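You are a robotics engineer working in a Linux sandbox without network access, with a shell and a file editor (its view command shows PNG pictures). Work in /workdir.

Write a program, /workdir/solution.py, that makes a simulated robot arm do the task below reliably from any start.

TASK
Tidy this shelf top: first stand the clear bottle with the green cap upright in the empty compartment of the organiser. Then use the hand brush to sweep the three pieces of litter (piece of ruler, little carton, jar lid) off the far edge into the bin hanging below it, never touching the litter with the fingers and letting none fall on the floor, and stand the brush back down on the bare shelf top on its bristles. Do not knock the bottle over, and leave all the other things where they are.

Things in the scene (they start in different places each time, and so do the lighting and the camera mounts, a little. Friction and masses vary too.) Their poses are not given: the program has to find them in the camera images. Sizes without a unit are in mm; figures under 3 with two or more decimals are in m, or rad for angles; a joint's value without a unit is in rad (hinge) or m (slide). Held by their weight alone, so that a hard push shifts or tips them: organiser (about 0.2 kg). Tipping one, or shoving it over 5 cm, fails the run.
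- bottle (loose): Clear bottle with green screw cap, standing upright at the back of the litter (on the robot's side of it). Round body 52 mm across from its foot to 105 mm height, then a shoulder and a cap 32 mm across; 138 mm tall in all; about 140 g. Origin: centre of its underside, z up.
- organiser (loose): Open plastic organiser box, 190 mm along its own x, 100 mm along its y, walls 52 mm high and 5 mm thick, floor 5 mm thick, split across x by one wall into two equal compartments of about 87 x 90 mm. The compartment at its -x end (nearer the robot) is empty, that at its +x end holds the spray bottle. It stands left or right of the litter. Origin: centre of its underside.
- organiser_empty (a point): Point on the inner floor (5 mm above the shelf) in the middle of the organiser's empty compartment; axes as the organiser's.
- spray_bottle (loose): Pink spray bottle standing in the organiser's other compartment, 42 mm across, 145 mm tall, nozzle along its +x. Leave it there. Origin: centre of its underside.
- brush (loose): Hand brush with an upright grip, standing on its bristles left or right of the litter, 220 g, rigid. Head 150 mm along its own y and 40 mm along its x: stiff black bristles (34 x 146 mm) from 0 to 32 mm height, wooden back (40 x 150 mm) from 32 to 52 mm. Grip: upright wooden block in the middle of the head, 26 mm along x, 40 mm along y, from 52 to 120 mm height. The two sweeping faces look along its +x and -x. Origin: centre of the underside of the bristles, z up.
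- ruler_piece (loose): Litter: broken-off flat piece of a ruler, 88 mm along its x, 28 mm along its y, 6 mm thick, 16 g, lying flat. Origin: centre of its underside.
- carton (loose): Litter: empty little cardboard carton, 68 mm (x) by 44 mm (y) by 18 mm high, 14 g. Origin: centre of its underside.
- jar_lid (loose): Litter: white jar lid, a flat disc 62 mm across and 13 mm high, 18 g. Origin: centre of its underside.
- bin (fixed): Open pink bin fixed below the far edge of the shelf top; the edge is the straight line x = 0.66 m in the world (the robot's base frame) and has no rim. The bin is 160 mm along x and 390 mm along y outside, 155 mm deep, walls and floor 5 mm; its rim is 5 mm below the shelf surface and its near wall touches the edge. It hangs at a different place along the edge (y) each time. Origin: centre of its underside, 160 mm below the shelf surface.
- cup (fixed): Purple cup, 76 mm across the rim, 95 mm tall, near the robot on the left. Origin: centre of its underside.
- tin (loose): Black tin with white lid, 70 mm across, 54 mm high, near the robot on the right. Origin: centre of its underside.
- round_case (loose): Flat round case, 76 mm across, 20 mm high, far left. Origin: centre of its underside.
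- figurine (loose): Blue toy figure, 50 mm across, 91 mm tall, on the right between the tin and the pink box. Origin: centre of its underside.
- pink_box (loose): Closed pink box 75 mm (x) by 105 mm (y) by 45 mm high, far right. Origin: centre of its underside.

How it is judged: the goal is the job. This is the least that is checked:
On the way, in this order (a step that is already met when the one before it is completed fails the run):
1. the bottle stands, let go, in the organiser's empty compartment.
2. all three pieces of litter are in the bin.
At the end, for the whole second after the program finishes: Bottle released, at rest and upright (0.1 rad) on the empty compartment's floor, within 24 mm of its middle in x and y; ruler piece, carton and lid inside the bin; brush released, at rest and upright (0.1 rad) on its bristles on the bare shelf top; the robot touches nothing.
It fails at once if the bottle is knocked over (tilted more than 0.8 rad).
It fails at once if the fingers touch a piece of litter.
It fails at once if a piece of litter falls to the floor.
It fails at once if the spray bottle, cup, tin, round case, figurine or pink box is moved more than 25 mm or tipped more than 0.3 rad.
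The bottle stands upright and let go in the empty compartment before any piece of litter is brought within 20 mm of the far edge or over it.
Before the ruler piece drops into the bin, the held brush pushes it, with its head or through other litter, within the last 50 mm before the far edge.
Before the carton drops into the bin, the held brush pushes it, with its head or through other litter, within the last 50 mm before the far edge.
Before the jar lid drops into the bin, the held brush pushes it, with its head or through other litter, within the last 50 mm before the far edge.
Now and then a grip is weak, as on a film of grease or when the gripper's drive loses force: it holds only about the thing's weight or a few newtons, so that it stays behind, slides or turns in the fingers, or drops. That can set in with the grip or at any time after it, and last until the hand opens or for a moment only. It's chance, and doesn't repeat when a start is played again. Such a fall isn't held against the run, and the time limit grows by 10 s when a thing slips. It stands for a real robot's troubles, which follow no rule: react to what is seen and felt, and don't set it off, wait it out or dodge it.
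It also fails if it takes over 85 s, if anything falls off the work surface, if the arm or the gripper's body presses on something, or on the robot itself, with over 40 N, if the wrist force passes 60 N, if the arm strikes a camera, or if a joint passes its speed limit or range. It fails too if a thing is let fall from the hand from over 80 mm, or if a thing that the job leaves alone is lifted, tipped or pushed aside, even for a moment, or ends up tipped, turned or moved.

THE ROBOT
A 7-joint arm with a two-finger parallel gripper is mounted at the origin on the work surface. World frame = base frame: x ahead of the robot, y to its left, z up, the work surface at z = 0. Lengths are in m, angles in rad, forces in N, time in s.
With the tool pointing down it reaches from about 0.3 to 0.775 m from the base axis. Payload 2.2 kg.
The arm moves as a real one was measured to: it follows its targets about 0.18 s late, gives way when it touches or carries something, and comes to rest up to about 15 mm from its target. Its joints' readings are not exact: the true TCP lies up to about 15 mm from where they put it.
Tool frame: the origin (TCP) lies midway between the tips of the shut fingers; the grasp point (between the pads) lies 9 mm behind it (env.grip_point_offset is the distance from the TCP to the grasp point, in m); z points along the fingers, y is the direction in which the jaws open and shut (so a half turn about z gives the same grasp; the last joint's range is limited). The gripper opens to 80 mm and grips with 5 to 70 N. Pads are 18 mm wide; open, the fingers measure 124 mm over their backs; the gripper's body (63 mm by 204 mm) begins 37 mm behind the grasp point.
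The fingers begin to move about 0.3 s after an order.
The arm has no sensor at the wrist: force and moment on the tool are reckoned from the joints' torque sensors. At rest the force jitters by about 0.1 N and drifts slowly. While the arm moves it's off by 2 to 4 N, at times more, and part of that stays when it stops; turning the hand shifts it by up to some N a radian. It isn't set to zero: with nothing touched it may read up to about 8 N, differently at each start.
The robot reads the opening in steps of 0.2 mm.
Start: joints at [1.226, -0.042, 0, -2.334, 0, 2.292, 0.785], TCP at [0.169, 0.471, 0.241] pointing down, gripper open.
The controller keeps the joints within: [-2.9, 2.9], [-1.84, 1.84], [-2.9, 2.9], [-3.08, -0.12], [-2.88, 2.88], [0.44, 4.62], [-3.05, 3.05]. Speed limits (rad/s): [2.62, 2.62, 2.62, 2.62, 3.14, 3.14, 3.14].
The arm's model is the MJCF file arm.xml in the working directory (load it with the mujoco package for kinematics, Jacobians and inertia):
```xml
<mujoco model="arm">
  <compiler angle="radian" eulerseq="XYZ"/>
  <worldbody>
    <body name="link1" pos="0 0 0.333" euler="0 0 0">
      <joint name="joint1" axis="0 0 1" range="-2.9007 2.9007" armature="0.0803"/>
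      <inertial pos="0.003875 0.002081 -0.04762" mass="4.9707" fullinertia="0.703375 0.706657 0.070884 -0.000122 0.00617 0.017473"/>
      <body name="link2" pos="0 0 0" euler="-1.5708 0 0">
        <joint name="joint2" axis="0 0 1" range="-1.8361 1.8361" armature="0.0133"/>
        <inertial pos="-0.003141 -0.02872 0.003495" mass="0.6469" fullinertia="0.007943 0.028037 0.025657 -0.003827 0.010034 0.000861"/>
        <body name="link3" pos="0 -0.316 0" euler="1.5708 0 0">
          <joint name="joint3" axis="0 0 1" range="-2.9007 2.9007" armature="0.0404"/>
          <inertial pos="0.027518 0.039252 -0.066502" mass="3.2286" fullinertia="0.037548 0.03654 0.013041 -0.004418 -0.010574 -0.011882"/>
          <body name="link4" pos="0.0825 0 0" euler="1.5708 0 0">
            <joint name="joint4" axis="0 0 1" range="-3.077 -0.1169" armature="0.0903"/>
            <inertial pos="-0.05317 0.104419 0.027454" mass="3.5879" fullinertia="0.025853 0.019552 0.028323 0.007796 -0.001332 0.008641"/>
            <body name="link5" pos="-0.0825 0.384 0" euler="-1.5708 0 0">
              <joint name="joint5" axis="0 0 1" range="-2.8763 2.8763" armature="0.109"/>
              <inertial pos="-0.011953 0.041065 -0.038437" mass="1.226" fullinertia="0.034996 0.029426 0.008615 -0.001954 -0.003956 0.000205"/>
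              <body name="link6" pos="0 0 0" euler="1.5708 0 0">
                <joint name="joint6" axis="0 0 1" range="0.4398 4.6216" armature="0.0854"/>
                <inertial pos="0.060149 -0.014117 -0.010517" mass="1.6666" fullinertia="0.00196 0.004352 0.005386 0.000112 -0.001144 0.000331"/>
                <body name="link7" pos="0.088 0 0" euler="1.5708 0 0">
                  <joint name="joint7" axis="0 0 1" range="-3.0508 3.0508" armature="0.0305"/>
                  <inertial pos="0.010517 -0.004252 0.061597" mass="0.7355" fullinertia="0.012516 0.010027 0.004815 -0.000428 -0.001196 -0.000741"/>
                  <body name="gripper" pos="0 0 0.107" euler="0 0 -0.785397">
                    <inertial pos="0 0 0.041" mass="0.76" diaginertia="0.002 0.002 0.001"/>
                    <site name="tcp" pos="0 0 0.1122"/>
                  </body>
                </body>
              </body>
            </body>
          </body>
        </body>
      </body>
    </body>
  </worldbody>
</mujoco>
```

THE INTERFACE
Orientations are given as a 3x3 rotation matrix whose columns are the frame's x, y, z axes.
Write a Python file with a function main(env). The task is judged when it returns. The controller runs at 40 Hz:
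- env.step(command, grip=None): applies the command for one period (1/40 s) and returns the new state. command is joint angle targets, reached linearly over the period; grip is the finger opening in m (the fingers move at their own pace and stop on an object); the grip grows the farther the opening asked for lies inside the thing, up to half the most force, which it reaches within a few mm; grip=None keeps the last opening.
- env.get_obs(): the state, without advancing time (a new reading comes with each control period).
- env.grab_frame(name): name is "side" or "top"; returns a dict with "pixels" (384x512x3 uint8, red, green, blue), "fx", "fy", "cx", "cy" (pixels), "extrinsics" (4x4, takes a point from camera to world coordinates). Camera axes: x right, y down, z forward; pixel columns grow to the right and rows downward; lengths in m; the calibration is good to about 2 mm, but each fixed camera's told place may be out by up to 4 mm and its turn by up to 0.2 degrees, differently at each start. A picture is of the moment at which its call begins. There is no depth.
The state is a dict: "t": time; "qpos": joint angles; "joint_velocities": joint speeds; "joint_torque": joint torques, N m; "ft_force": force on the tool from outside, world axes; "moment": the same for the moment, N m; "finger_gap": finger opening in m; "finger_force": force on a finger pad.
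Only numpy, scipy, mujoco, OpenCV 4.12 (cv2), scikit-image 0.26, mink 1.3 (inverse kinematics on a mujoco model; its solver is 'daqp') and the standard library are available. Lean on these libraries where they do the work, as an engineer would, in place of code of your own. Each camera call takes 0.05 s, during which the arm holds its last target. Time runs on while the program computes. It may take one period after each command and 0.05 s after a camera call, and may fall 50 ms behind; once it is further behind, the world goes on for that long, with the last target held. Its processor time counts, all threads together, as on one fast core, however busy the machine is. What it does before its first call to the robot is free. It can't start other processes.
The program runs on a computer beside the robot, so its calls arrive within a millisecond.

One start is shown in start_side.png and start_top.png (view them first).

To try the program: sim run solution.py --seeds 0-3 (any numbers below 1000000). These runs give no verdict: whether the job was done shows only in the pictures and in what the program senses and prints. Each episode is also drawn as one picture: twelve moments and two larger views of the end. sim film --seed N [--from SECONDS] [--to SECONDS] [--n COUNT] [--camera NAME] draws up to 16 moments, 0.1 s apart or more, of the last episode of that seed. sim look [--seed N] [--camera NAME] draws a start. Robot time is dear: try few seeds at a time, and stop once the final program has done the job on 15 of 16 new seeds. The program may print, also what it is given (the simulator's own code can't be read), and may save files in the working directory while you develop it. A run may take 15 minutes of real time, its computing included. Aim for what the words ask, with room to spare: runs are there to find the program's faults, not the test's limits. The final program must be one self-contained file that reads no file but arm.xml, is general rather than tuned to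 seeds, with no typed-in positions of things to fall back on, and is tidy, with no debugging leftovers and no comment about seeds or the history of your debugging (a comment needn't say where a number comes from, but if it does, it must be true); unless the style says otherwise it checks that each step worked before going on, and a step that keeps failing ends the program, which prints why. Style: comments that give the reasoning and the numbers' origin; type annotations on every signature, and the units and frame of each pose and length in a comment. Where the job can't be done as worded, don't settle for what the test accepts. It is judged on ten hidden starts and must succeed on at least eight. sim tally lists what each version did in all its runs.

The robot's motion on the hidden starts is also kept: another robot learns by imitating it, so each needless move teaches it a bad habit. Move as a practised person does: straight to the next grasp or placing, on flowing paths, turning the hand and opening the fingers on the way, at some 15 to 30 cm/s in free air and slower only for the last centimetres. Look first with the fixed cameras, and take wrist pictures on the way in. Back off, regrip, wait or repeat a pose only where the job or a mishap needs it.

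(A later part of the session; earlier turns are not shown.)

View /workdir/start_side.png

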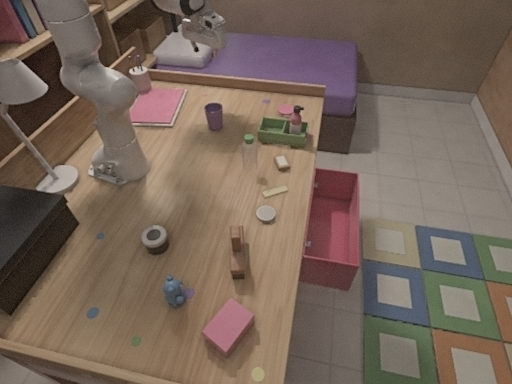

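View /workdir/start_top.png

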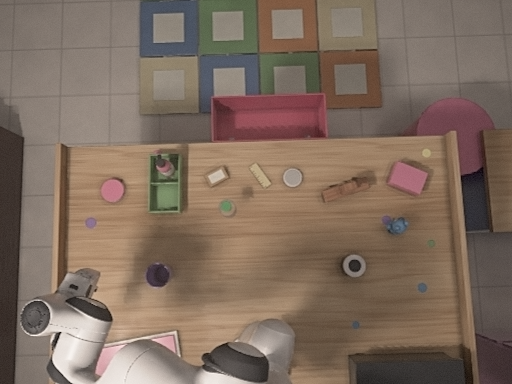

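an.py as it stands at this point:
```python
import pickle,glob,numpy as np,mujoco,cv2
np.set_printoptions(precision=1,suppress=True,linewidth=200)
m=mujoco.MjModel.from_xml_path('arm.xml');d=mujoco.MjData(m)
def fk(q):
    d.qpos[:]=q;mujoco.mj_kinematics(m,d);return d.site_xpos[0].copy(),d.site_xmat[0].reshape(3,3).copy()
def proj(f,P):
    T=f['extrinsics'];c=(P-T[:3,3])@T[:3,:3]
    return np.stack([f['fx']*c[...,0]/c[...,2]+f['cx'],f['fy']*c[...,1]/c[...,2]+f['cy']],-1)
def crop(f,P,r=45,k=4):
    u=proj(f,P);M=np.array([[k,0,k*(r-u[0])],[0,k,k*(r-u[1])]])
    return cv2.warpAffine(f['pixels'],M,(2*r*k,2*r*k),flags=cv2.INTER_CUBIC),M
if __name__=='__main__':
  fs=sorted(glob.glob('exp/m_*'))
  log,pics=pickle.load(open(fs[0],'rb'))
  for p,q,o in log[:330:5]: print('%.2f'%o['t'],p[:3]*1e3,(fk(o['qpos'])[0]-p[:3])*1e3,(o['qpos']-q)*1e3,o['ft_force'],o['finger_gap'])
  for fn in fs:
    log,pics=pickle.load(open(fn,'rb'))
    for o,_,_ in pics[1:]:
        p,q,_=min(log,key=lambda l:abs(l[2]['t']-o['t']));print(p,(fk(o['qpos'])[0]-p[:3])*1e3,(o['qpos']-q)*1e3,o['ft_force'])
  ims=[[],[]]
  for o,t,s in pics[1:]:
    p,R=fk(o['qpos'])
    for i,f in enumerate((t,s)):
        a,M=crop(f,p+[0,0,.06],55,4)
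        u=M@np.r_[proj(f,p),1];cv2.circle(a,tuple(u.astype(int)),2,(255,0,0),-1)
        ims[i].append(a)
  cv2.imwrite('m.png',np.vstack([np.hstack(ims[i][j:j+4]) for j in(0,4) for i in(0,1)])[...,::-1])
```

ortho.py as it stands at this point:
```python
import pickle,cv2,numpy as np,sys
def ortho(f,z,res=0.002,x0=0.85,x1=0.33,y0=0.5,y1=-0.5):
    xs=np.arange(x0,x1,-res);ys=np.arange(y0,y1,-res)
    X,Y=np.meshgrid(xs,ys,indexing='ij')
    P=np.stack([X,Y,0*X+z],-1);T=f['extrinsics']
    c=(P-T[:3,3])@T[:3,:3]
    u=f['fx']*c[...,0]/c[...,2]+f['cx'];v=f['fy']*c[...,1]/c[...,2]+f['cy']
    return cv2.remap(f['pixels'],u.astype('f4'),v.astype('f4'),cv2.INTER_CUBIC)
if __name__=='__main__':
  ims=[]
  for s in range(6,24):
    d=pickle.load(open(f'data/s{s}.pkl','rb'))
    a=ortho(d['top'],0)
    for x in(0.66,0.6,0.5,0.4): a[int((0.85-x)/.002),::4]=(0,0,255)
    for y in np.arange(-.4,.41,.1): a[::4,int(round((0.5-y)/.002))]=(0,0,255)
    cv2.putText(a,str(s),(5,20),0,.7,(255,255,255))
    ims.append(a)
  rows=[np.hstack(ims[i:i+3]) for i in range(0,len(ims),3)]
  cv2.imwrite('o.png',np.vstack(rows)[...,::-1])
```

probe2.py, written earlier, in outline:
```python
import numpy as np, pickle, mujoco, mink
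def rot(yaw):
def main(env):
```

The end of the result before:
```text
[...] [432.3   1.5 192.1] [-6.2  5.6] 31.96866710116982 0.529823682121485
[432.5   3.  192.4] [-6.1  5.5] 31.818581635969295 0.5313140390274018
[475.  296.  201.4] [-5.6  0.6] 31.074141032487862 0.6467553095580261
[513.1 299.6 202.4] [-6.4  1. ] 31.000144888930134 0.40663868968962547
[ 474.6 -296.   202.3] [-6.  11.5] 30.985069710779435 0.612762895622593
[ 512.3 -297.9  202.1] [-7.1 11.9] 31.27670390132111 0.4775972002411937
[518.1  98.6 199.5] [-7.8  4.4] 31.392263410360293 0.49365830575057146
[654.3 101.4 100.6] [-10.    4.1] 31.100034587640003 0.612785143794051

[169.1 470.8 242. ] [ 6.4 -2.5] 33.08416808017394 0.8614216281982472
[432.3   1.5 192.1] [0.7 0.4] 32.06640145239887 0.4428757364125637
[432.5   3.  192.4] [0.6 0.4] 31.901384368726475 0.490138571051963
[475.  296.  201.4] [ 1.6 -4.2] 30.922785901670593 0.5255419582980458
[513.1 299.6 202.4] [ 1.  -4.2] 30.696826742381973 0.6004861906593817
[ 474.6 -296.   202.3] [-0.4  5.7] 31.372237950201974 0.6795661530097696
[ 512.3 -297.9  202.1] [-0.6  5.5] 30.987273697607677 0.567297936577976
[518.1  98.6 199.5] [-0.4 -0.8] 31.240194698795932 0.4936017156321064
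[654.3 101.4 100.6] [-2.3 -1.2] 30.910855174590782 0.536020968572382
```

```bash
cd /workdir; cat > v.py <<'E'
from an import *
from ortho import ortho
fs=sorted(glob.glob('exp/m_*'))
log,pics=pickle.load(open(fs[0],'rb'))
ims=[]
for o,t,s in pics[1:]:
    p,R=fk(o['qpos']);c=p-R[:,2]*.285
    a,M=crop(s,c-[0,0,.03],45,4)
    for an in np.linspace(0,6.28,12):
        u=M@np.r_[proj(s,c+.032*(R[:,0]*np.cos(an)+R[:,1]*np.sin(an))),1];cv2.circle(a,tuple(u.astype(int)),1,(255,0,0),-1)
    ims.append(a)
cv2.imwrite('m.png',np.vstack([np.hstack(ims[:4]),np.hstack(ims[4:])])[...,::-1])
rows=[]
for k in(0,6,11,13,17,18,19):
    D=pickle.load(open(f'data/s{k}.pkl','rb'))
    a=ortho(D['top'],0,x0=.72,x1=.36).astype('f4');L=np.log(cv2.GaussianBlur(a,(0,0),1)+4)
    F=np.stack([L[...,0]-L[...,1],L[...,2]-L[...,1],L[...,1]],-1);w=np.median(F[40:].reshape(-1,3),0);F-=w;print(w)
    rows.append(np.hstack([a,np.repeat(128+F[...,:1]*500,3,2),np.repeat(128+F[...,1:2]*500,3,2)]).clip(0,255))
cv2.imwrite('o.png',np.vstack(rows)[...,::-1].astype('u1'))
E
python v.py
cat > surro.py <<'E'
import numpy as np,mujoco,pickle,glob
class Sur:
    def __init__(s,p,q0):
        s.m=mujoco.MjModel.from_xml_path('arm.xml');s.m.opt.gravity[:]=0;s.m.opt.timestep=.0025;s.m.opt.integrator=3
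        s.Kq=p[:7];s.m.dof_damping[:]=p[7:14];s.m.dof_frictionloss[:]=p[14:21];s.Kx=np.repeat(p[21:23],3);s.Dx=np.repeat(p[23:25],3);s.tl=p[25]
        s.m.dof_solimp[:,:2]=.9999;s.m.dof_solref[:,0]=.005
        s.d=mujoco.MjData(s.m);s.d.qpos[:]=q0;s.c=q0.copy();s.f=q0.copy();s.J=np.zeros((6,7));mujoco.mj_forward(s.m,s.d)
    def step(s,c):
        d=s.d;J=s.J
        for i in range(10):
            s.f+=(s.c+(c-s.c)*(i+1)/10-s.f)*(.0025/(s.tl+.0025))
            mujoco.mj_jacSite(s.m,d,J[:3],J[3:],0);e=s.f-d.qpos
            d.qfrc_applied[:]=s.Kq*e+J.T@(s.Kx*(J@e)-s.Dx*(J@d.qvel));mujoco.mj_step(s.m,d)
        s.c=c.copy();return d.qpos.copy()
log,pics=pickle.load(open(sorted(glob.glob('exp/m_*'))[0],'rb'))
def res(x):
    s=Sur(np.exp(x),log[0][2]['qpos']);t=log[0][2]['t']-.025;r=[]
    for p,c,o in log:
        while t<o['t']-.03: s.step(s.c);t+=.025
        r.append(s.step(c)-o['qpos']);t+=.025
    return np.r_[np.ravel(r)*1e3,(x-x0)*5]
x0=np.log(np.r_[40,30,50,25,35,25,10,4,6,5,5,3,2,1,.8,.9,.8,.9,.7,.5,.2,400,15,37,2,.02])
if __name__=='__main__':
    from scipy.optimize import least_squares
    from multiprocessing import Pool
    np.set_printoptions(precision=3,suppress=True,linewidth=200)
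    with Pool(4) as P:
        def jac(x):
            R=P.map(res,[x]+[x+.02*e for e in np.eye(len(x))]);return (np.array(R[1:])-R[0]).T/.02
        print(res(x0).std())
        s=least_squares(res,x0,jac,max_nfev=15)
    print(s.fun.std(),np.exp(s.x));np.save('sur.npy',np.exp(s.x))
E
OMP_NUM_THREADS=1 python surro.py
```

View /workdir/m.png

View /workdir/o.png

```text
[ 0.2 -0.2  4.9]
[ 0.2 -0.2  4.8]
[ 0.2 -0.2  5. ]
[ 0.2 -0.2  4.8]
[ 0.2 -0.2  4.9]
[ 0.2 -0.2  4.8]
[ 0.2 -0.2  4.7]
29.57256948942998
9.101631369785219 [ 49.285  35.351  53.121  15.991  65.673  66.049  14.692   7.586   7.315   4.663   4.117   3.142   7.777   3.101   1.002   0.957   0.922   1.432   1.187   0.925   0.326 411.631   9.764  36.253
   0.959   0.057]
```

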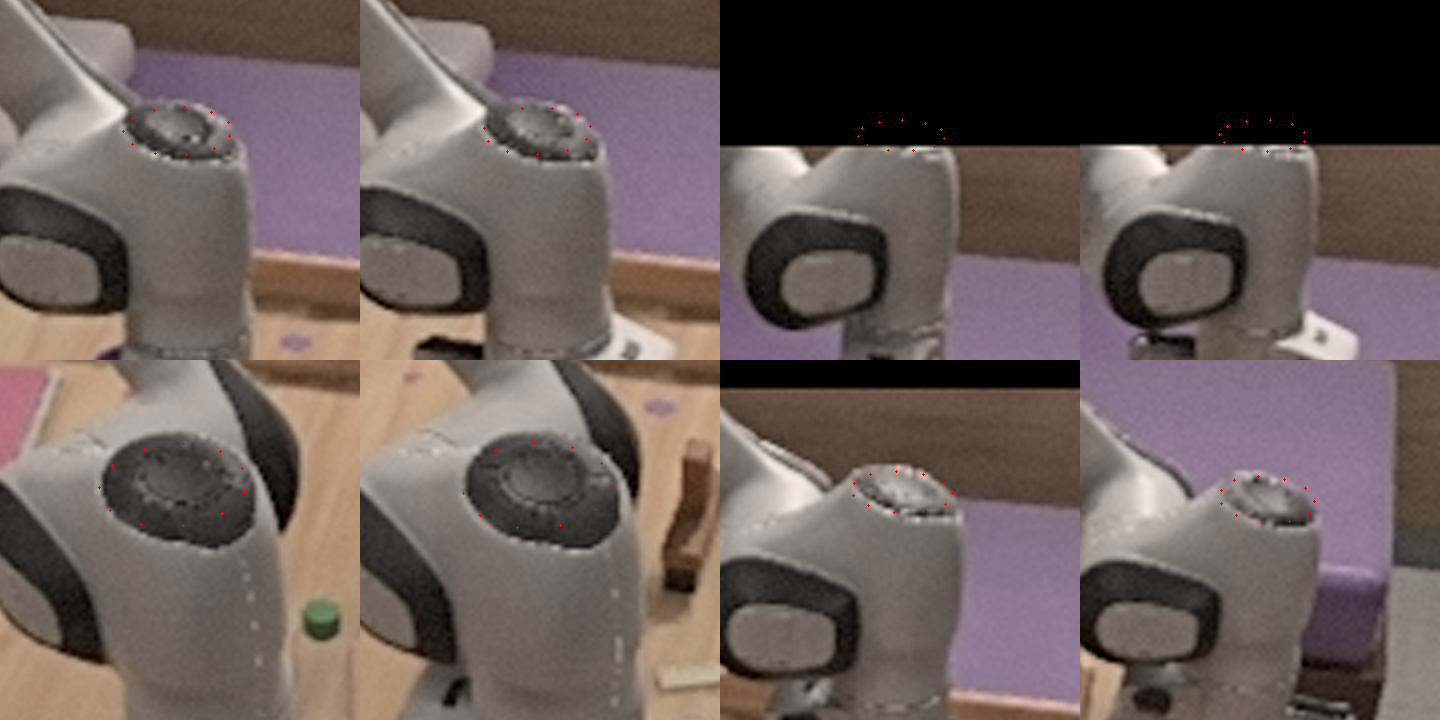

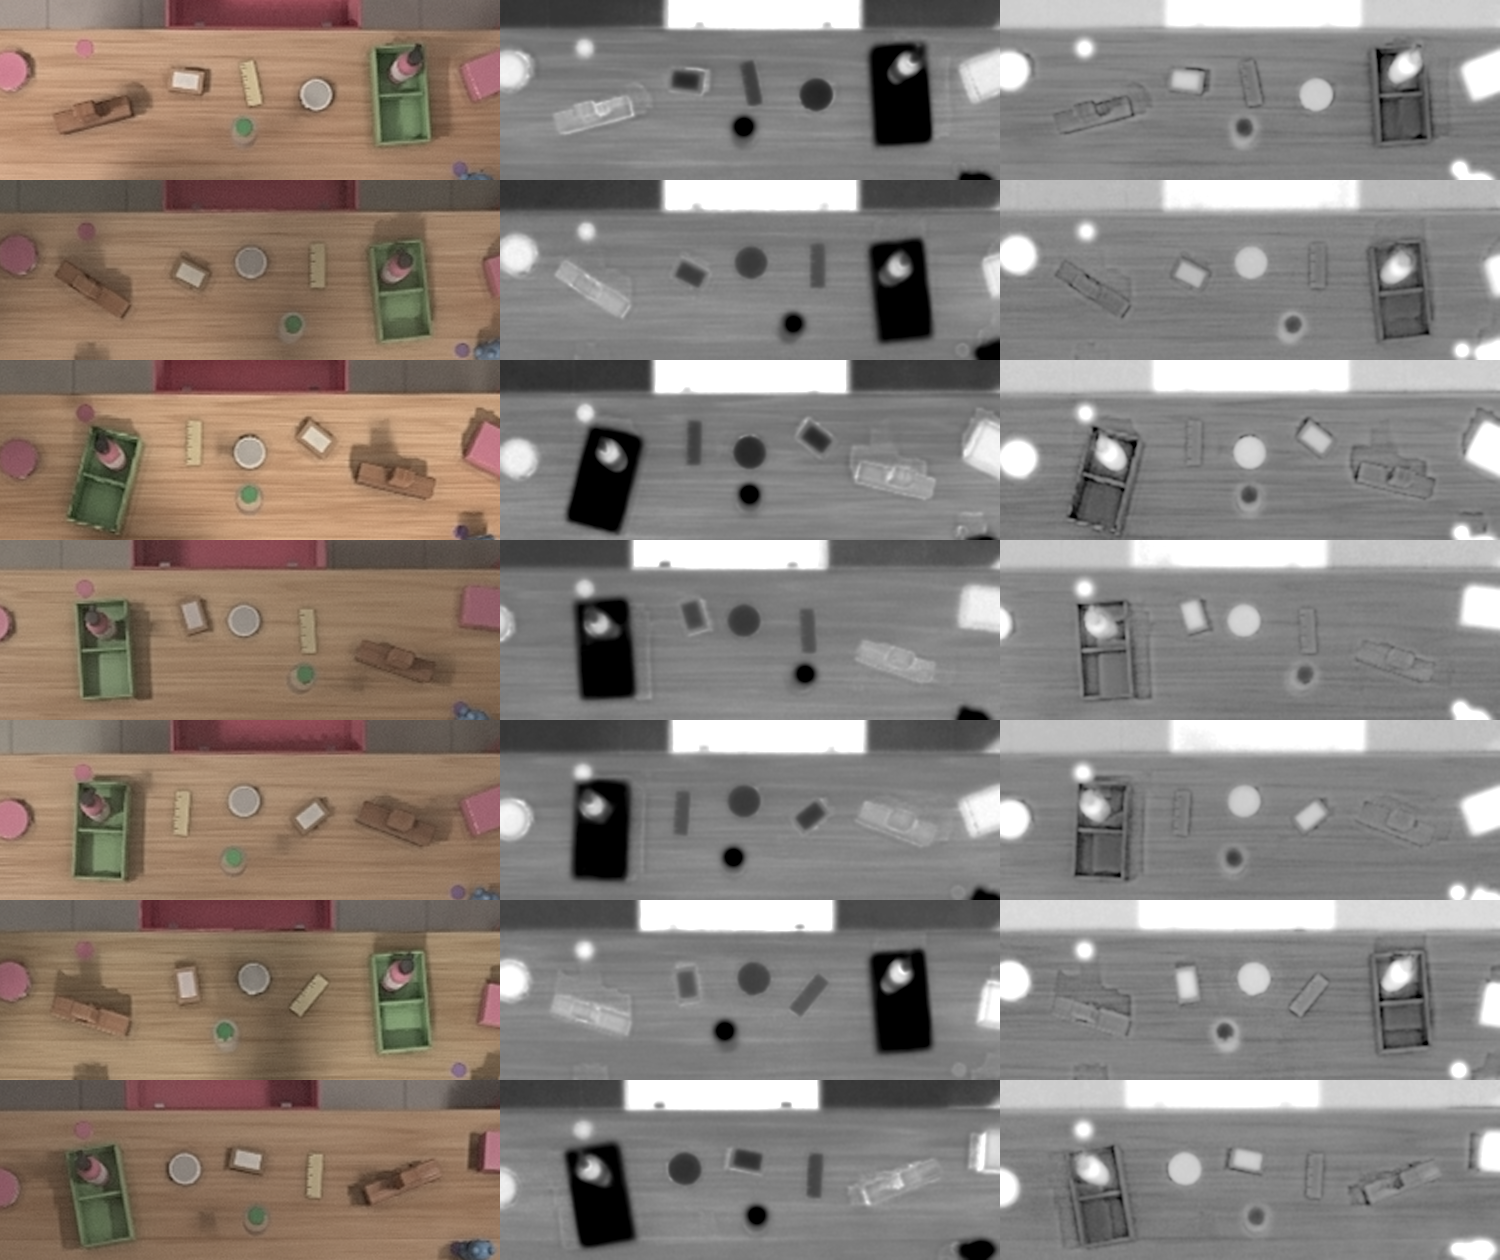

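```bash
cd /workdir; cat > s2.py <<'E'
from surro import *
np.set_printoptions(precision=1,suppress=True,linewidth=200)
p=np.load('sur.npy');r=res(np.log(p))[:-26].reshape(-1,7);print(r.std(0))
for i in range(0,len(r),12):print(i,r[i],(log[i][2]['qpos']-log[i][1])*1e3)
E
python s2.py
```

```text
[ 2.   2.2  2.1  2.5  2.1  1.9 23.3]
0 [ 0.  0. -0.  0. -0. -0.  0.] [-0.1 -0.7  0.1 -1.3  0.   2.1 -0. ]
12 [ 0.5  0.   0.5 -0.   0.   0.   0. ] [14.7 15.7 -0.4 21.2  0.  -3.9 -7.1]
24 [ 0.7  1.9  3.1  1.2 -0.  -0.   3.1] [ 58.8  79.2  -3.4  97.3   0.  -28.6 -29.6]
36 [-0.7  4.5  3.   1.7 -0.  -0.5  6.1] [120.3 118.1  -9.8 140.8   0.  -46.6 -31.3]
48 [-0.9  5.3  2.7  2.1 -0.   0.1 10.9] [180.7  90.7 -17.6 111.2   0.  -46.4  -7.2]
60 [-1.6  5.6  2.3  4.7 -0.   0.2  7.3] [191.9   5.1 -20.1  30.7   0.  -44.3  32.7]
72 [-1.1  6.5  2.3  5.4 -0.   2.6  3.4] [137.6 -80.9 -20.1 -49.6   0.  -30.4  25.4]
84 [-1.5 -0.   2.4  1.4 -0.   1.1 -1.8] [ 71.3 -82.6 -20.1 -68.4   0.   -8.   14.5]
96 [-1.4 -0.6  2.4  1.  -0.   0.2 -1.9] [ 26.5 -38.9 -20.1 -33.9   0.   -4.5  11.3]
108 [-0.8  0.9 -0.7  1.1  0.   0.2 -1.9] [ 18.4 -26.1 -16.9 -22.6   0.   -4.5  11.3]
120 [-0.7  0.9 -1.6  1.  -0.   0.2 -1.9] [ 18.4 -26.1 -15.8 -22.4   0.   -4.5  11.3]
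132 [-0.8  0.9 -1.6  1.  -0.   0.2 -1.9] [ 18.4 -26.1 -15.8 -22.4   0.   -4.5  15.1]
144 [ -0.7   0.9  -2.4   1.    0.    0.2 -13. ] [ 18.4 -26.1 -13.6 -22.4   0.   -4.5 154.3]
156 [-0.8  0.9  0.7  1.  -0.   0.2  4.8] [ 18.4 -26.1 -12.1 -22.4   0.   -4.5 335.6]
168 [-0.7  0.9  3.8  0.6 -0.   0.2 22.4] [ 18.4 -26.1 -11.9 -22.    0.   -4.5 378.7]
180 [-0.8  0.9  4.   0.5 -0.   0.2 29.7] [ 18.4 -26.1 -11.9 -21.9   0.   -4.5 231.9]
192 [-1.7  0.9  4.   0.5 -0.   0.2  9.6] [ 18.2 -26.1 -11.9 -21.9   0.   -4.5  66.4]
204 [ -4.4   0.9   4.    0.5  -0.    0.2 -10. ] [ 18.  -26.1 -11.9 -21.9   0.   -4.5  34.7]
216 [ -4.8   0.9   4.    0.5  -0.    0.2 -14.9] [ 18.  -26.1 -11.9 -21.9   0.   -4.5  31.8]
228 [ -4.8   0.9   4.    0.5  -0.    0.2 -15.7] [  6.1 -27.7 -11.9 -24.3   0.   -3.7  -8. ]
240 [ 0.6  1.5 -0.4  1.5 -0.   0.2 -5.7] [ -88.5  -50.4   -7.   -53.     0.     6.4 -293. ]
252 [-2.8  1.4 -3.   2.3  5.1  0.  -7.3] [-133.4 -100.9    3.3 -119.1    0.    37.3 -526.6]
264 [ -7.9   0.4  -3.    3.4   6.5  -1.6 121.7] [ -95.8 -122.6    8.9 -154.9    0.    58.  -619.4]
276 [-5.   0.2 -2.8  2.5  6.4 -1.5 86.8] [ -35.1  -72.8    9.   -96.1    0.    43.2 -330.7]
288 [-0.7  0.1 -2.8  0.1  6.4 -0.2 -9.6] [-10.  -26.4   9.  -37.8   0.   23.6 -47.6]
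300 [-0.5  0.3 -2.1 -0.9  6.4  1.1 -3.9] [ -9.9 -23.6   8.3 -32.4   0.   19.9 -18.9]
312 [-0.5  0.3 -2.1 -0.9  6.4  1.2 -1.6] [-10.  -23.6   8.3 -32.3   0.   19.7 -16.2]
324 [-0.5  0.3 -2.1 -0.8  6.4  1.1 -4.3] [ -8.  -28.3   8.3 -38.7   0.   21.5  69.3]
336 [-0.5  0.7 -2.  -0.1  6.4  1.2 -4.8] [  0.9 -43.6   8.2 -58.1   0.   27.  286.6]
348 [ 0.6  1.1  3.2  0.9  0.5 -0.2 19.8] [ 12.2 -51.4   2.5 -69.4   0.   32.1 393.2]
360 [ 2.7  1.2  3.3  1.  -0.5 -1.6 26.7] [ 10.9 -45.1   0.3 -61.8   0.   31.5 306.7]
372 [ 1.3  1.1  2.4  0.2 -0.5 -2.1 20. ] [  6.1 -31.2   0.  -43.    0.   26.  107.1]
384 [-0.6  1.1  2.  -0.3 -0.5 -1.9 -4.6] [  5.2 -26.1   0.  -35.8   0.   23.3  37.9]
396 [ -0.9   1.1   1.9  -0.4  -0.4  -1.7 -12.9] [  5.2 -26.1   0.  -35.5   0.   22.9  31.3]
408 [ -1.    1.1   1.9  -0.4  -0.4  -1.7 -14.6] [  5.6 -25.7   0.  -34.8   0.   22.7  30.3]
420 [ -1.7   1.1   1.4  -0.4  -0.4  -1.4 -14.6] [22.2 -4.1 -0.1 -2.7  0.  11.7 12.5]
432 [-1.2  1.6  1.   0.4 -0.4 -0.5 -4.1] [ 58.   61.7  -3.8  86.7   0.  -20.8 -41.6]
444 [-0.7  3.8  0.5  1.8 -0.4 -1.3  1.6] [102.6  98.1  -9.6 130.5   0.  -46.3 -70.2]
456 [-0.9  5.  -0.1  2.6 -0.4 -1.   4.5] [141.6  75.9 -15.6  99.3   0.  -38.7 -74.9]
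468 [-0.5  6.3  0.2  6.  -0.4 -1.8  8.2] [149.   20.5 -19.8  27.9   0.  -20.2 -74.8]
480 [-0.5  6.4  1.1  6.6 -0.4 -2.7  9. ] [117.7 -43.3 -20.8 -54.3   0.    5.2 -75.8]
492 [-0.6  3.9  1.1  5.1 -0.4 -2.7  5.6] [ 73.1 -77.7 -20.8 -93.6   0.   30.4 -64.4]
504 [-0.9  2.4  1.2  3.  -0.4 -2.4  2.7] [ 35.8 -51.1 -20.8 -67.1   0.   32.8 -40.1]
516 [-0.5  2.6 -0.   1.9 -0.4 -1.7  1.3] [ 18.6 -29.  -19.6 -39.    0.   24.2 -20.6]
528 [-0.4  2.8 -0.9  1.4 -0.4 -1.1  0.5] [ 18.3 -27.3 -16.9 -35.6   0.   22.1 -14.6]
540 [-0.4  2.8 -0.9  1.4 -0.4 -1.1  0.8] [ 18.3 -27.3 -16.9 -35.5   0.   22.  -14.1]
552 [-0.4  2.8 -1.   1.5 -0.4 -1.1  2. ] [ 17.4 -29.5 -16.9 -38.6   0.   22.9 -49.4]
564 [-0.4  3.1 -1.7  2.1 -0.4 -1.  -6. ] [  10.2  -42.5  -15.6  -55.8    0.    27.8 -228.2]
576 [ -0.4   3.3  -4.    3.1  -0.4  -0.7 -31.5] [  -2.   -53.    -8.9  -70.5    0.    32.2 -367.8]
588 [ -5.1   3.3  -1.8   3.4  -0.3   0.2 -48.5] [  -7.4  -50.    -3.5  -67.7    0.    30.7 -323.4]
600 [ -6.4   3.1  -0.1   2.7  -0.3   1.2 -40.7] [  -2.7  -36.5   -2.6  -49.9    0.    24.1 -136.5]
612 [ -4.1   2.9   0.7   2.   -0.4   1.9 -13.9] [ -0.7 -28.3  -2.6 -38.6   0.   19.8 -29.7]
624 [-3.6  2.9  0.7  1.7 -0.4  2.2 -1.8] [ -0.7 -27.9  -2.6 -37.7   0.   19.  -18. ]
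636 [-3.5  2.9  0.8  1.7 -0.4  2.2  0.9] [ -0.7 -27.9  -2.6 -37.7   0.   19.  -16.8]
648 [-2.4  2.9  1.   1.7 -0.4  2.6  1.9] [-23.4  -5.   -2.6  -3.6   0.    7.3 -39. ]
660 [-1.6  3.6  2.8  2.5 -0.4  3.6 -3.3] [-85.4  73.1   0.8 101.7   0.  -31.6 -99.5]
672 [ -3.1   5.8   3.1   4.1  -0.4   3.  -19. ] [-134.9   87.9    9.2  116.2    0.   -47.6 -148.1]
684 [ -5.2   6.6   2.    5.6  -0.3   3.4 -32.5] [-126.1   36.3   15.2   49.8    0.   -31.2 -139. ]
696 [ -6.1   5.9   1.3   6.8  -0.4   2.5 -30.2] [-65.5   6.   15.8  10.    0.  -18.8 -76.1]
708 [ -4.2   5.9   1.3   6.8  -0.4   2.  -14.6] [-15.9   0.8  15.8   2.9   0.  -15.1 -20.2]
720 [-2.9  5.9  3.8  6.8 -0.4  2.1 -1.3] [-13.6   0.8  12.1   2.9   0.  -15.  -15.2]
732 [-2.9  5.9  4.1  6.8 -0.4  2.1  1.1] [-13.6   0.8  11.5   2.9   0.  -15.  -15.2]
744 [-2.9  5.9  4.1  6.8 -0.4  3.2  1.5] [-10.1 -38.3  11.5 -28.2   0.  -22.5 -11.6]
756 [-2.6  9.5  2.5  9.3 -0.4  9.7  1.5] [  14.6 -271.7    4.5 -258.6    0.    -8.    13.3]
768 [-0.9  4.   1.   9.7 -0.4  4.6 -3.8] [  10.1 -141.7   -0.9 -169.3    0.    29.7   24.4]
780 [-1.3  2.1  1.1  5.6 -0.4 -2.3 -9. ] [  4.5 -18.   -1.1 -44.9   0.   28.4  24.4]
792 [-1.3  2.3  1.1  1.5 -0.4  1.8 -9.6] [  4.5 -17.6  -1.1 -30.9   0.   18.7  24.4]
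```

```bash
cd /workdir; cat > tune.py <<'E'
from surro import Sur
from an import *
import mink
from probe2 import rot
p=np.load('sur.npy')
q0=np.array([1.226,-0.042,0,-2.334,0,2.292,0.785])
cfg=mink.Configuration(m);cfg.update(q0)
ft=mink.FrameTask('tcp','site',1.,0.5,lm_damping=1e-4); pt=mink.PostureTask(m,cost=[0,0,.02,0,0,0,0]); pt.set_target(np.zeros(7))
cur=np.r_[fk(q0)[0],1.226];R=[];P=[];ends=[];seg=[]
for tgt,T,w in[((.44,0,.18,1.57),2.6,.2),((.44,0,.12,1.57),.8,.2),((.44,0,.2,1.57),.7,0),((.47,-.3,.2,1.57),1.7,0),((.47,-.3,.125,1.57),1.,.2),((.46,.1,.12,1.3),2.,0),((.46,.1,.09,1.3),.8,.2),((.64,.07,.09,1.3),1.6,.2)]:
    tgt=np.array(tgt);n=int(T*40);a=len(R)
    for i in range(1,n+1+int(w*40)):
        s=min(1,i/n);s=s**3*(10-15*s+6*s*s);x=cur+s*(tgt-cur)
        ft.set_target(mink.SE3.from_rotation_and_translation(mink.SO3.from_matrix(rot(x[3])),x[:3]))
        for _ in range(2): cfg.integrate_inplace(mink.solve_ik(cfg,[ft,pt],1.,'daqp',1e-6),1.)
        R.append(cfg.q.copy());P.append(x[:3])
    cur=tgt;seg.append((a,len(R)))
R=np.array(R);P=np.array(P)
def run(tau,kp,ki,dl,ff=0,extra=0,sc=1):
    pp=p.copy();pp[25]+=extra;s=Sur(pp,q0);I=np.zeros(7);q=q0;E=[];v=np.zeros(7)
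    for i in range(len(R)):
        v=(R[i]-R[max(i-1,0)])*40
        e=R[max(i-1-dl,0)]-q;I=np.clip(I+ki*e/40,-.04,.04)
        q=s.step(R[i]+tau*v+kp*e+I+ff*np.tanh(v/.03));E.append(fk(q)[0]-P[max(i-dl,0)])
    E=np.array(E)*1e3
    print(tau,kp,ki,dl,ff,extra,'end',np.array([np.linalg.norm(E[b-1]) for a,b in seg]),'max',np.array([np.linalg.norm(E[a:b],axis=1).max() for a,b in seg]),'z',E[seg[-1][0]:,2].min().round(1),E[seg[-1][0]:,2].max().round(1))
for a in[(0,0,0,6),(.1,0,0,2),(.1,1,3,2),(.1,1,6,2),(.1,2,6,2),(.12,1,4,2),(.1,1,3,2,.012),(.1,1.5,4,2,.012),(.1,1.5,4,2,.012,.03),(.08,1.5,4,3,.012),(.08,1.5,4,3,.018),(.1,3,8,2,.012),(.06,1,4,4,.015)]: run(*a)
E
python tune.py
```

```text
0 0 0 6 0 0 end [ 8.   3.2 10.6  9.6  3.8  2.3  2.5  8. ] max [17.3 11.  13.9 17.3 10.3 17.7  7.5 19.3] z 2.3 10.8
0.1 0 0 2 0 0 end [7.3 2.3 2.2 6.4 2.9 2.1 1.3 6.9] max [18.9 12.9 16.7 17.3 11.8 19.4  8.3 20.1] z 1.2 11.0
0.1 1 3 2 0 0 end [ 1.   4.3 12.7  3.8  3.5  4.8  2.6  4.6] max [11.8  7.5 13.3 12.5  7.2  8.4  5.1  8.6] z -5.6 6.0
0.1 1 6 2 0 0 end [ 0.5  4.5 12.9  3.1  1.6  0.7  4.2  3.2] max [10.4  9.4 12.9 12.5  8.9  7.5  6.1 11. ] z -6.1 9.4
0.1 2 6 2 0 0 end [2.9 1.8 8.1 3.2 2.  1.9 3.3 3.7] max [ 7.9  6.7 12.5  8.9  5.9  6.1  6.1  7.2] z -6.0 5.8
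0.12 1 4 2 0 0 end [ 0.9  3.5 13.8  2.6  2.3  3.3  3.6  4.1] max [10.5  7.5 14.  13.2  7.   7.4  4.2  9.2] z -5.6 7.5
0.1 1 3 2 0.012 0 end [ 1.9  2.2 14.1  3.8  3.3  2.7  2.5  4.9] max [ 8.3  6.  14.1 13.6  4.2  8.3  4.2  7.2] z -5.5 5.1
0.1 1.5 4 2 0.012 0 end [ 2.   2.  11.7  3.5  3.   1.7  1.7  3.8] max [ 6.5  4.8 12.5 10.4  4.3  6.8  3.6  6.4] z -5.4 4.8
0.1 1.5 4 2 0.012 0.03 end [ 1.8  3.  17.6  4.7  2.2  2.5  3.2  4.4] max [ 8.1  7.  17.6 16.9  4.5  7.6  4.7  9.1] z -7.3 6.2
0.08 1.5 4 3 0.012 0 end [2.1 1.6 9.7 3.2 2.7 2.  1.6 3.5] max [6.6 3.3 9.7 9.1 4.2 6.4 3.5 5.7] z -4.9 4.2
0.08 1.5 4 3 0.018 0 end [ 2.8  1.8 10.4  3.2  4.5  1.3  1.5  4.7] max [ 6.3  3.2 10.4  9.8  5.2  5.8  3.9  5.3] z -4.1 3.5
0.1 3 8 2 0.012 0 end [  8.5  11.2  26.7 232.2 472.9 824.8 585.9 577.9] max [   9.9   16.    26.7  251.4  472.9  828.4 1409.2 1508.6] z -400.8 968.4
0.06 1 4 4 0.015 0 end [3.1 1.8 7.9 3.3 3.  2.1 2.2 4.9] max [7.4 3.1 7.9 8.3 5.4 6.8 4.8 5.7] z -4.8 4.4
```

```bash
cd /workdir; cat > surro.py <<'E'
import numpy as np,mujoco,pickle,glob,sys
class Sur:
    def __init__(s,p,q0):
        s.m=mujoco.MjModel.from_xml_path('arm.xml');s.m.opt.gravity[:]=0;s.m.opt.timestep=.0025;s.m.opt.integrator=3
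        s.Kq=p[:7];s.m.dof_damping[:]=p[7:14];s.F=p[14:21];s.m.dof_frictionloss[:]=s.F;s.Kx=np.repeat(p[21:23],3);s.Dx=np.repeat(p[23:25],3);s.tl=p[25];s.dl=p[26]/.0025
        s.m.dof_armature[:]+=p[27:34]
        s.m.dof_solimp[:,:2]=.9999;s.m.dof_solref[:,0]=.005
        s.d=mujoco.MjData(s.m);s.d.qpos[:]=q0;s.c=q0.copy();s.f=q0.copy();s.J=np.zeros((6,7));mujoco.mj_forward(s.m,s.d);s.h=[q0.copy()]*80
    def step(s,c):
        d=s.d;J=s.J;k=int(s.dl);a=s.dl-k
        for i in range(10):
            s.h.append(s.c+(c-s.c)*(i+1)/10)
            s.f+=(s.h[-1-k]*(1-a)+a*s.h[-2-k]-s.f)*(.0025/(s.tl+.0025))
            mujoco.mj_jacSite(s.m,d,J[:3],J[3:],0);e=s.f-d.qpos
            d.qfrc_applied[:]=s.Kq*e+J.T@(s.Kx*(J@e)-s.Dx*(J@d.qvel));mujoco.mj_step(s.m,d)
        s.c=c.copy();return d.qpos.copy()
logs=[pickle.load(open(sorted(glob.glob('exp/m_*'))[0],'rb'))[0]]
def res(x):
  r=[]
  for log in logs:
    s=Sur(np.exp(x),log[0][2]['qpos']);t=log[0][2]['t']-.025
    for p,c,o in log:
        while t<o['t']-.03: s.step(s.c);t+=.025
        r.append((s.step(c)-o['qpos'])*[1,1,1,1,1,1,.1]);t+=.025
  return np.r_[np.ravel(r)*1e3,(x-x0)*W]
x0=np.log(np.r_[40,30,50,25,35,25,10,4,6,5,5,3,2,1,.8,.9,.8,.9,.7,.5,.2,400,15,37,2,.02,.02,[.02]*7]);W=np.r_[[20]*7,[6]*7,[2]*7,20,20,10,10,1,1,[1]*7]
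if __name__=='__main__':
    from scipy.optimize import least_squares
    from multiprocessing import Pool
    np.set_printoptions(precision=3,suppress=True,linewidth=200)
    with Pool(4) as P:
        def jac(x):
            R=P.map(res,[x]+[x+.02*e for e in np.eye(len(x))]);return (np.array(R[1:])-R[0]).T/.02
        s=least_squares(res,x0,jac,max_nfev=25)
    print(s.fun[:-34].reshape(-1,7).std(0));p=np.exp(s.x);print(p[:21].reshape(3,7),p[21:]);np.save('sur.npy',p)
E
OMP_NUM_THREADS=1 python surro.py
python - <<'E'
s=open('tune.py').read()
s=s[:s.index('def run')]+'''
m.opt.gravity[:]=0
def run(kp,ki,dl,ff=1,fa=1,extra=0,pert=0):
    pp=p*np.exp(np.random.RandomState(1).randn(len(p))*pert);pp[26]+=extra;s=Sur(pp,q0);I=np.zeros(7);q=q0;E=[];v=np.zeros(7);J=np.zeros((6,7));Mm=np.zeros(7);C=[]
    for i in range(len(R)):
        vn=(R[i]-R[max(i-1,0)])*40;a=(vn-v)*40;v=vn
        d.qpos[:]=R[i];mujoco.mj_forward(m,d);mujoco.mj_jacSite(m,d,J[:3],J[3:],0);mujoco.mj_mulM(m,d,Mm,a)
        K=np.diag(p[:7])+J.T@(np.repeat(p[21:23],3)[:,None]*J);D=np.diag(p[7:14])+J.T@(np.repeat(p[23:25],3)[:,None]*J)
        f=np.linalg.solve(K,fa*Mm+D@v+ff*p[14:21]*np.tanh(v/.02))
        e=R[max(i-1-dl,0)]-q;I=np.clip(I+ki*e/40,-.04,.04)
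        C.append(R[i]+f+kp*e+I)
        q=s.step(C[-1]);E.append(fk(q)[0]-P[max(i-dl,0)])
    E=np.array(E)*1e3
    print(kp,ki,dl,ff,fa,extra,pert,'end',np.array([np.linalg.norm(E[b-1]) for a,b in seg]),'max',np.array([np.linalg.norm(E[a:b],axis=1).max() for a,b in seg]),'z',E[seg[-1][0]:,2].min().round(1),E[seg[-1][0]:,2].max().round(1))
for dl in(1,2,3):
  for a in[(0,0,dl),(1,0,dl),(1,3,dl),(1,3,dl,1,0),(1,3,dl,.7,1),(1,3,dl,1,1,0,.15),(1.5,3,dl,1,1,0,.15),(1.5,3,dl,1,1,0.025,.15)]: run(*a)
'''
open('tune.py','w').write(s)
E
python tune.py
```

```text
Traceback (most recent call last):
  File "/workdir/surro.py", line 34, in <module>
    s=least_squares(res,x0,jac,max_nfev=25)
  File "/workdir/surro.py", line 24, in res
    r.append((s.step(c)-o['qpos'])*[1,1,1,1,1,1,.1]);t+=.025
              ~~~~~~^^^
  File "/workdir/surro.py", line 13, in step
    s.f+=(s.h[-1-k]*(1-a)+a*s.h[-2-k]-s.f)*(.0025/(s.tl+.0025))
          ~~~^^^^^^
IndexError: list index out of range
Traceback (most recent call last):
  File "/workdir/tune.py", line 34, in <module>
    for a in[(0,0,dl),(1,0,dl),(1,3,dl),(1,3,dl,1,0),(1,3,dl,.7,1),(1,3,dl,1,1,0,.15),(1.5,3,dl,1,1,0,.15),(1.5,3,dl,1,1,0.025,.15)]: run(*a)
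                                                                                                                                      ~~~^^^^
  File "/workdir/tune.py", line 22, in run
    pp=p*np.exp(np.random.RandomState(1).randn(len(p))*pert);pp[26]+=extra;s=Sur(pp,q0);I=np.zeros(7);q=q0;E=[];v=np.zeros(7);J=np.zeros((6,7));Mm=np.zeros(7);C=[]
                                                             ~~^^^^
IndexError: index 26 is out of bounds for axis 0 with size 26
```

```bash
cd /workdir; sed -i 's/s=least_squares(res,x0,jac,max_nfev=25)/s=least_squares(res,x0,jac,max_nfev=30,bounds=(x0-np.r_[[1.5]*25,3,3,[3]*7],x0+np.r_[[1.5]*25,1.5,1.5,[3]*7]))/' surro.py; OMP_NUM_THREADS=1 python surro.py; python tune.py
```

```text
[1.275 1.615 1.216 1.804 0.684 1.822 2.501]
[[ 34.616  85.74   48.19   30.319 132.245  81.219  13.469]
 [  5.122  14.771  13.492   6.298   3.055   8.963   2.226]
 [  0.772   2.216   0.719   2.014   0.769   1.202   0.413]] [442.661   8.606  32.521   0.942   0.057   0.017   0.002   0.402   0.016   0.157   0.007   0.112   0.002]
0 0 1 1 1 0 0 end [0.5 1.3 1.3 1.1 0.9 0.7 2.3 1.2] max [17.4  8.1 12.6 16.3  7.3 16.   4.3 10.2] z -0.8 1.2
1 0 1 1 1 0 0 end [0.2 2.5 4.6 0.9 1.3 0.7 1.7 1.1] max [9.2 6.4 8.7 8.8 5.4 8.6 3.8 5.5] z -1.4 1.7
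1 3 1 1 1 0 0 end [4.  3.  8.6 4.8 2.6 3.9 3.1 3.3] max [5.6 6.5 8.7 8.4 5.9 5.  5.8 5. ] z -2.4 3.8
1 3 1 1 0 0 0 end [ 3.5  3.  18.7  5.3  2.3  4.5  1.9  4. ] max [ 6.5 11.6 18.9 18.   7.2  6.6  7.1  7.8] z -1.8 3.8
1 3 1 0.7 1 0 0 end [3.8 3.9 8.4 4.8 2.4 3.8 2.6 3.2] max [7.2 7.4 8.7 8.2 7.2 5.7 5.5 4.9] z -2.2 3.4
1 3 1 1 1 0 0.15 end [2.1 2.6 7.8 3.5 2.4 2.6 2.2 3.4] max [4.8 5.6 7.8 7.6 4.7 3.8 4.5 4.3] z -2.0 2.6
1.5 3 1 1 1 0 0.15 end [1.7 2.  6.  3.1 2.  1.7 1.6 2.4] max [4.4 5.3 6.5 5.7 4.4 3.2 3.9 4. ] z -1.4 2.5
1.5 3 1 1 1 0.025 0.15 end [   5.6    4.3   13.5    6.7   18.4  105.7  256.2 1003.1] max [  11.4    9.7   14.3   13.6   18.5  105.7  256.2 1075.4] z -59.2 74.3
0 0 2 1 1 0 0 end [0.5 1.3 1.5 1.1 0.9 0.6 2.3 1.2] max [8.1 4.7 7.2 8.2 4.1 6.7 2.6 4.9] z -0.8 1.2
1 0 2 1 1 0 0 end [0.2 1.5 3.2 0.6 1.2 0.6 1.5 0.9] max [4.4 4.  5.1 4.5 3.4 3.8 2.4 2.6] z -0.9 1.4
1 3 2 1 1 0 0 end [1.7 3.  4.8 2.4 1.6 1.9 2.5 1.5] max [3.4 4.2 4.8 5.1 3.7 2.6 3.4 3.4] z -1.9 3.2
1 3 2 1 0 0 0 end [ 1.4  2.4 14.7  3.   2.5  2.4  1.9  2.4] max [ 4.3  9.1 14.8 14.3  5.4  4.9  5.3  5.2] z -1.4 3.8
1 3 2 0.7 1 0 0 end [1.6 2.6 5.2 2.5 1.7 1.8 2.  1.5] max [5.2 4.7 5.6 5.9 4.6 4.3 3.3 2.4] z -1.4 2.2
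1 3 2 1 1 0 0.15 end [1.  2.3 4.8 1.8 1.7 1.5 1.4 1.9] max [2.5 3.1 4.8 4.8 2.8 2.4 3.1 2.7] z -1.3 2.3
1.5 3 2 1 1 0 0.15 end [0.8 1.4 3.9 2.  1.4 2.1 0.8 1.9] max [2.3 2.8 4.2 3.7 2.9 2.4 2.8 2.8] z -0.7 1.9
1.5 3 2 1 1 0.025 0.15 end [   4.9    3.     9.     4.4   17.5   95.2  234.8 1006.2] max [   8.4    6.8    9.2   11.6   17.6   95.2  234.8 1030.9] z -33.0 45.1
0 0 3 1 1 0 0 end [0.5 1.3 2.1 1.1 0.9 0.5 2.3 1.2] max [3.  2.1 2.4 2.1 1.9 3.2 2.3 2.3] z -0.8 1.2
1 0 3 1 1 0 0 end [0.5 0.7 1.7 0.5 1.1 0.6 1.6 0.9] max [1.8 2.  2.1 1.7 1.7 1.8 1.9 1.6] z -0.4 1.1
1 3 3 1 1 0 0 end [0.8 0.7 2.1 0.5 0.9 1.4 1.5 1.2] max [1.6 2.1 2.8 2.8 1.9 2.6 2.4 3.5] z -0.9 2.2
1 3 3 1 0 0 0 end [ 1.1  1.9 10.5  0.9  1.3  1.4  2.5  0.7] max [ 2.5  6.5 10.6 10.1  3.9  4.2  4.5  4.3] z -1.7 3.5
1 3 3 0.7 1 0 0 end [1.1 1.5 2.8 0.5 1.6 1.7 0.5 1.1] max [3.6 2.2 3.4 3.1 2.3 4.4 2.5 3. ] z -0.8 1.4
1 3 3 1 1 0 0.15 end [2.9 1.4 2.4 2.3 1.6 2.6 1.  0.8] max [4.4 2.9 3.  4.6 3.  4.2 3.2 3.3] z -0.7 1.9
1.5 3 3 1 1 0 0.15 end [1.6 1.4 2.1 1.4 1.3 0.8 1.  1. ] max [4.3 2.5 3.1 4.  2.8 5.3 3.  2.9] z -1.1 1.7
1.5 3 3 1 1 0.025 0.15 end [4.7 1.6 5.1 3.7 1.5 4.5 2.  8.7] max [5.6 4.2 5.1 5.  4.5 6.4 6.5 9. ] z -1.3 2.9
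```

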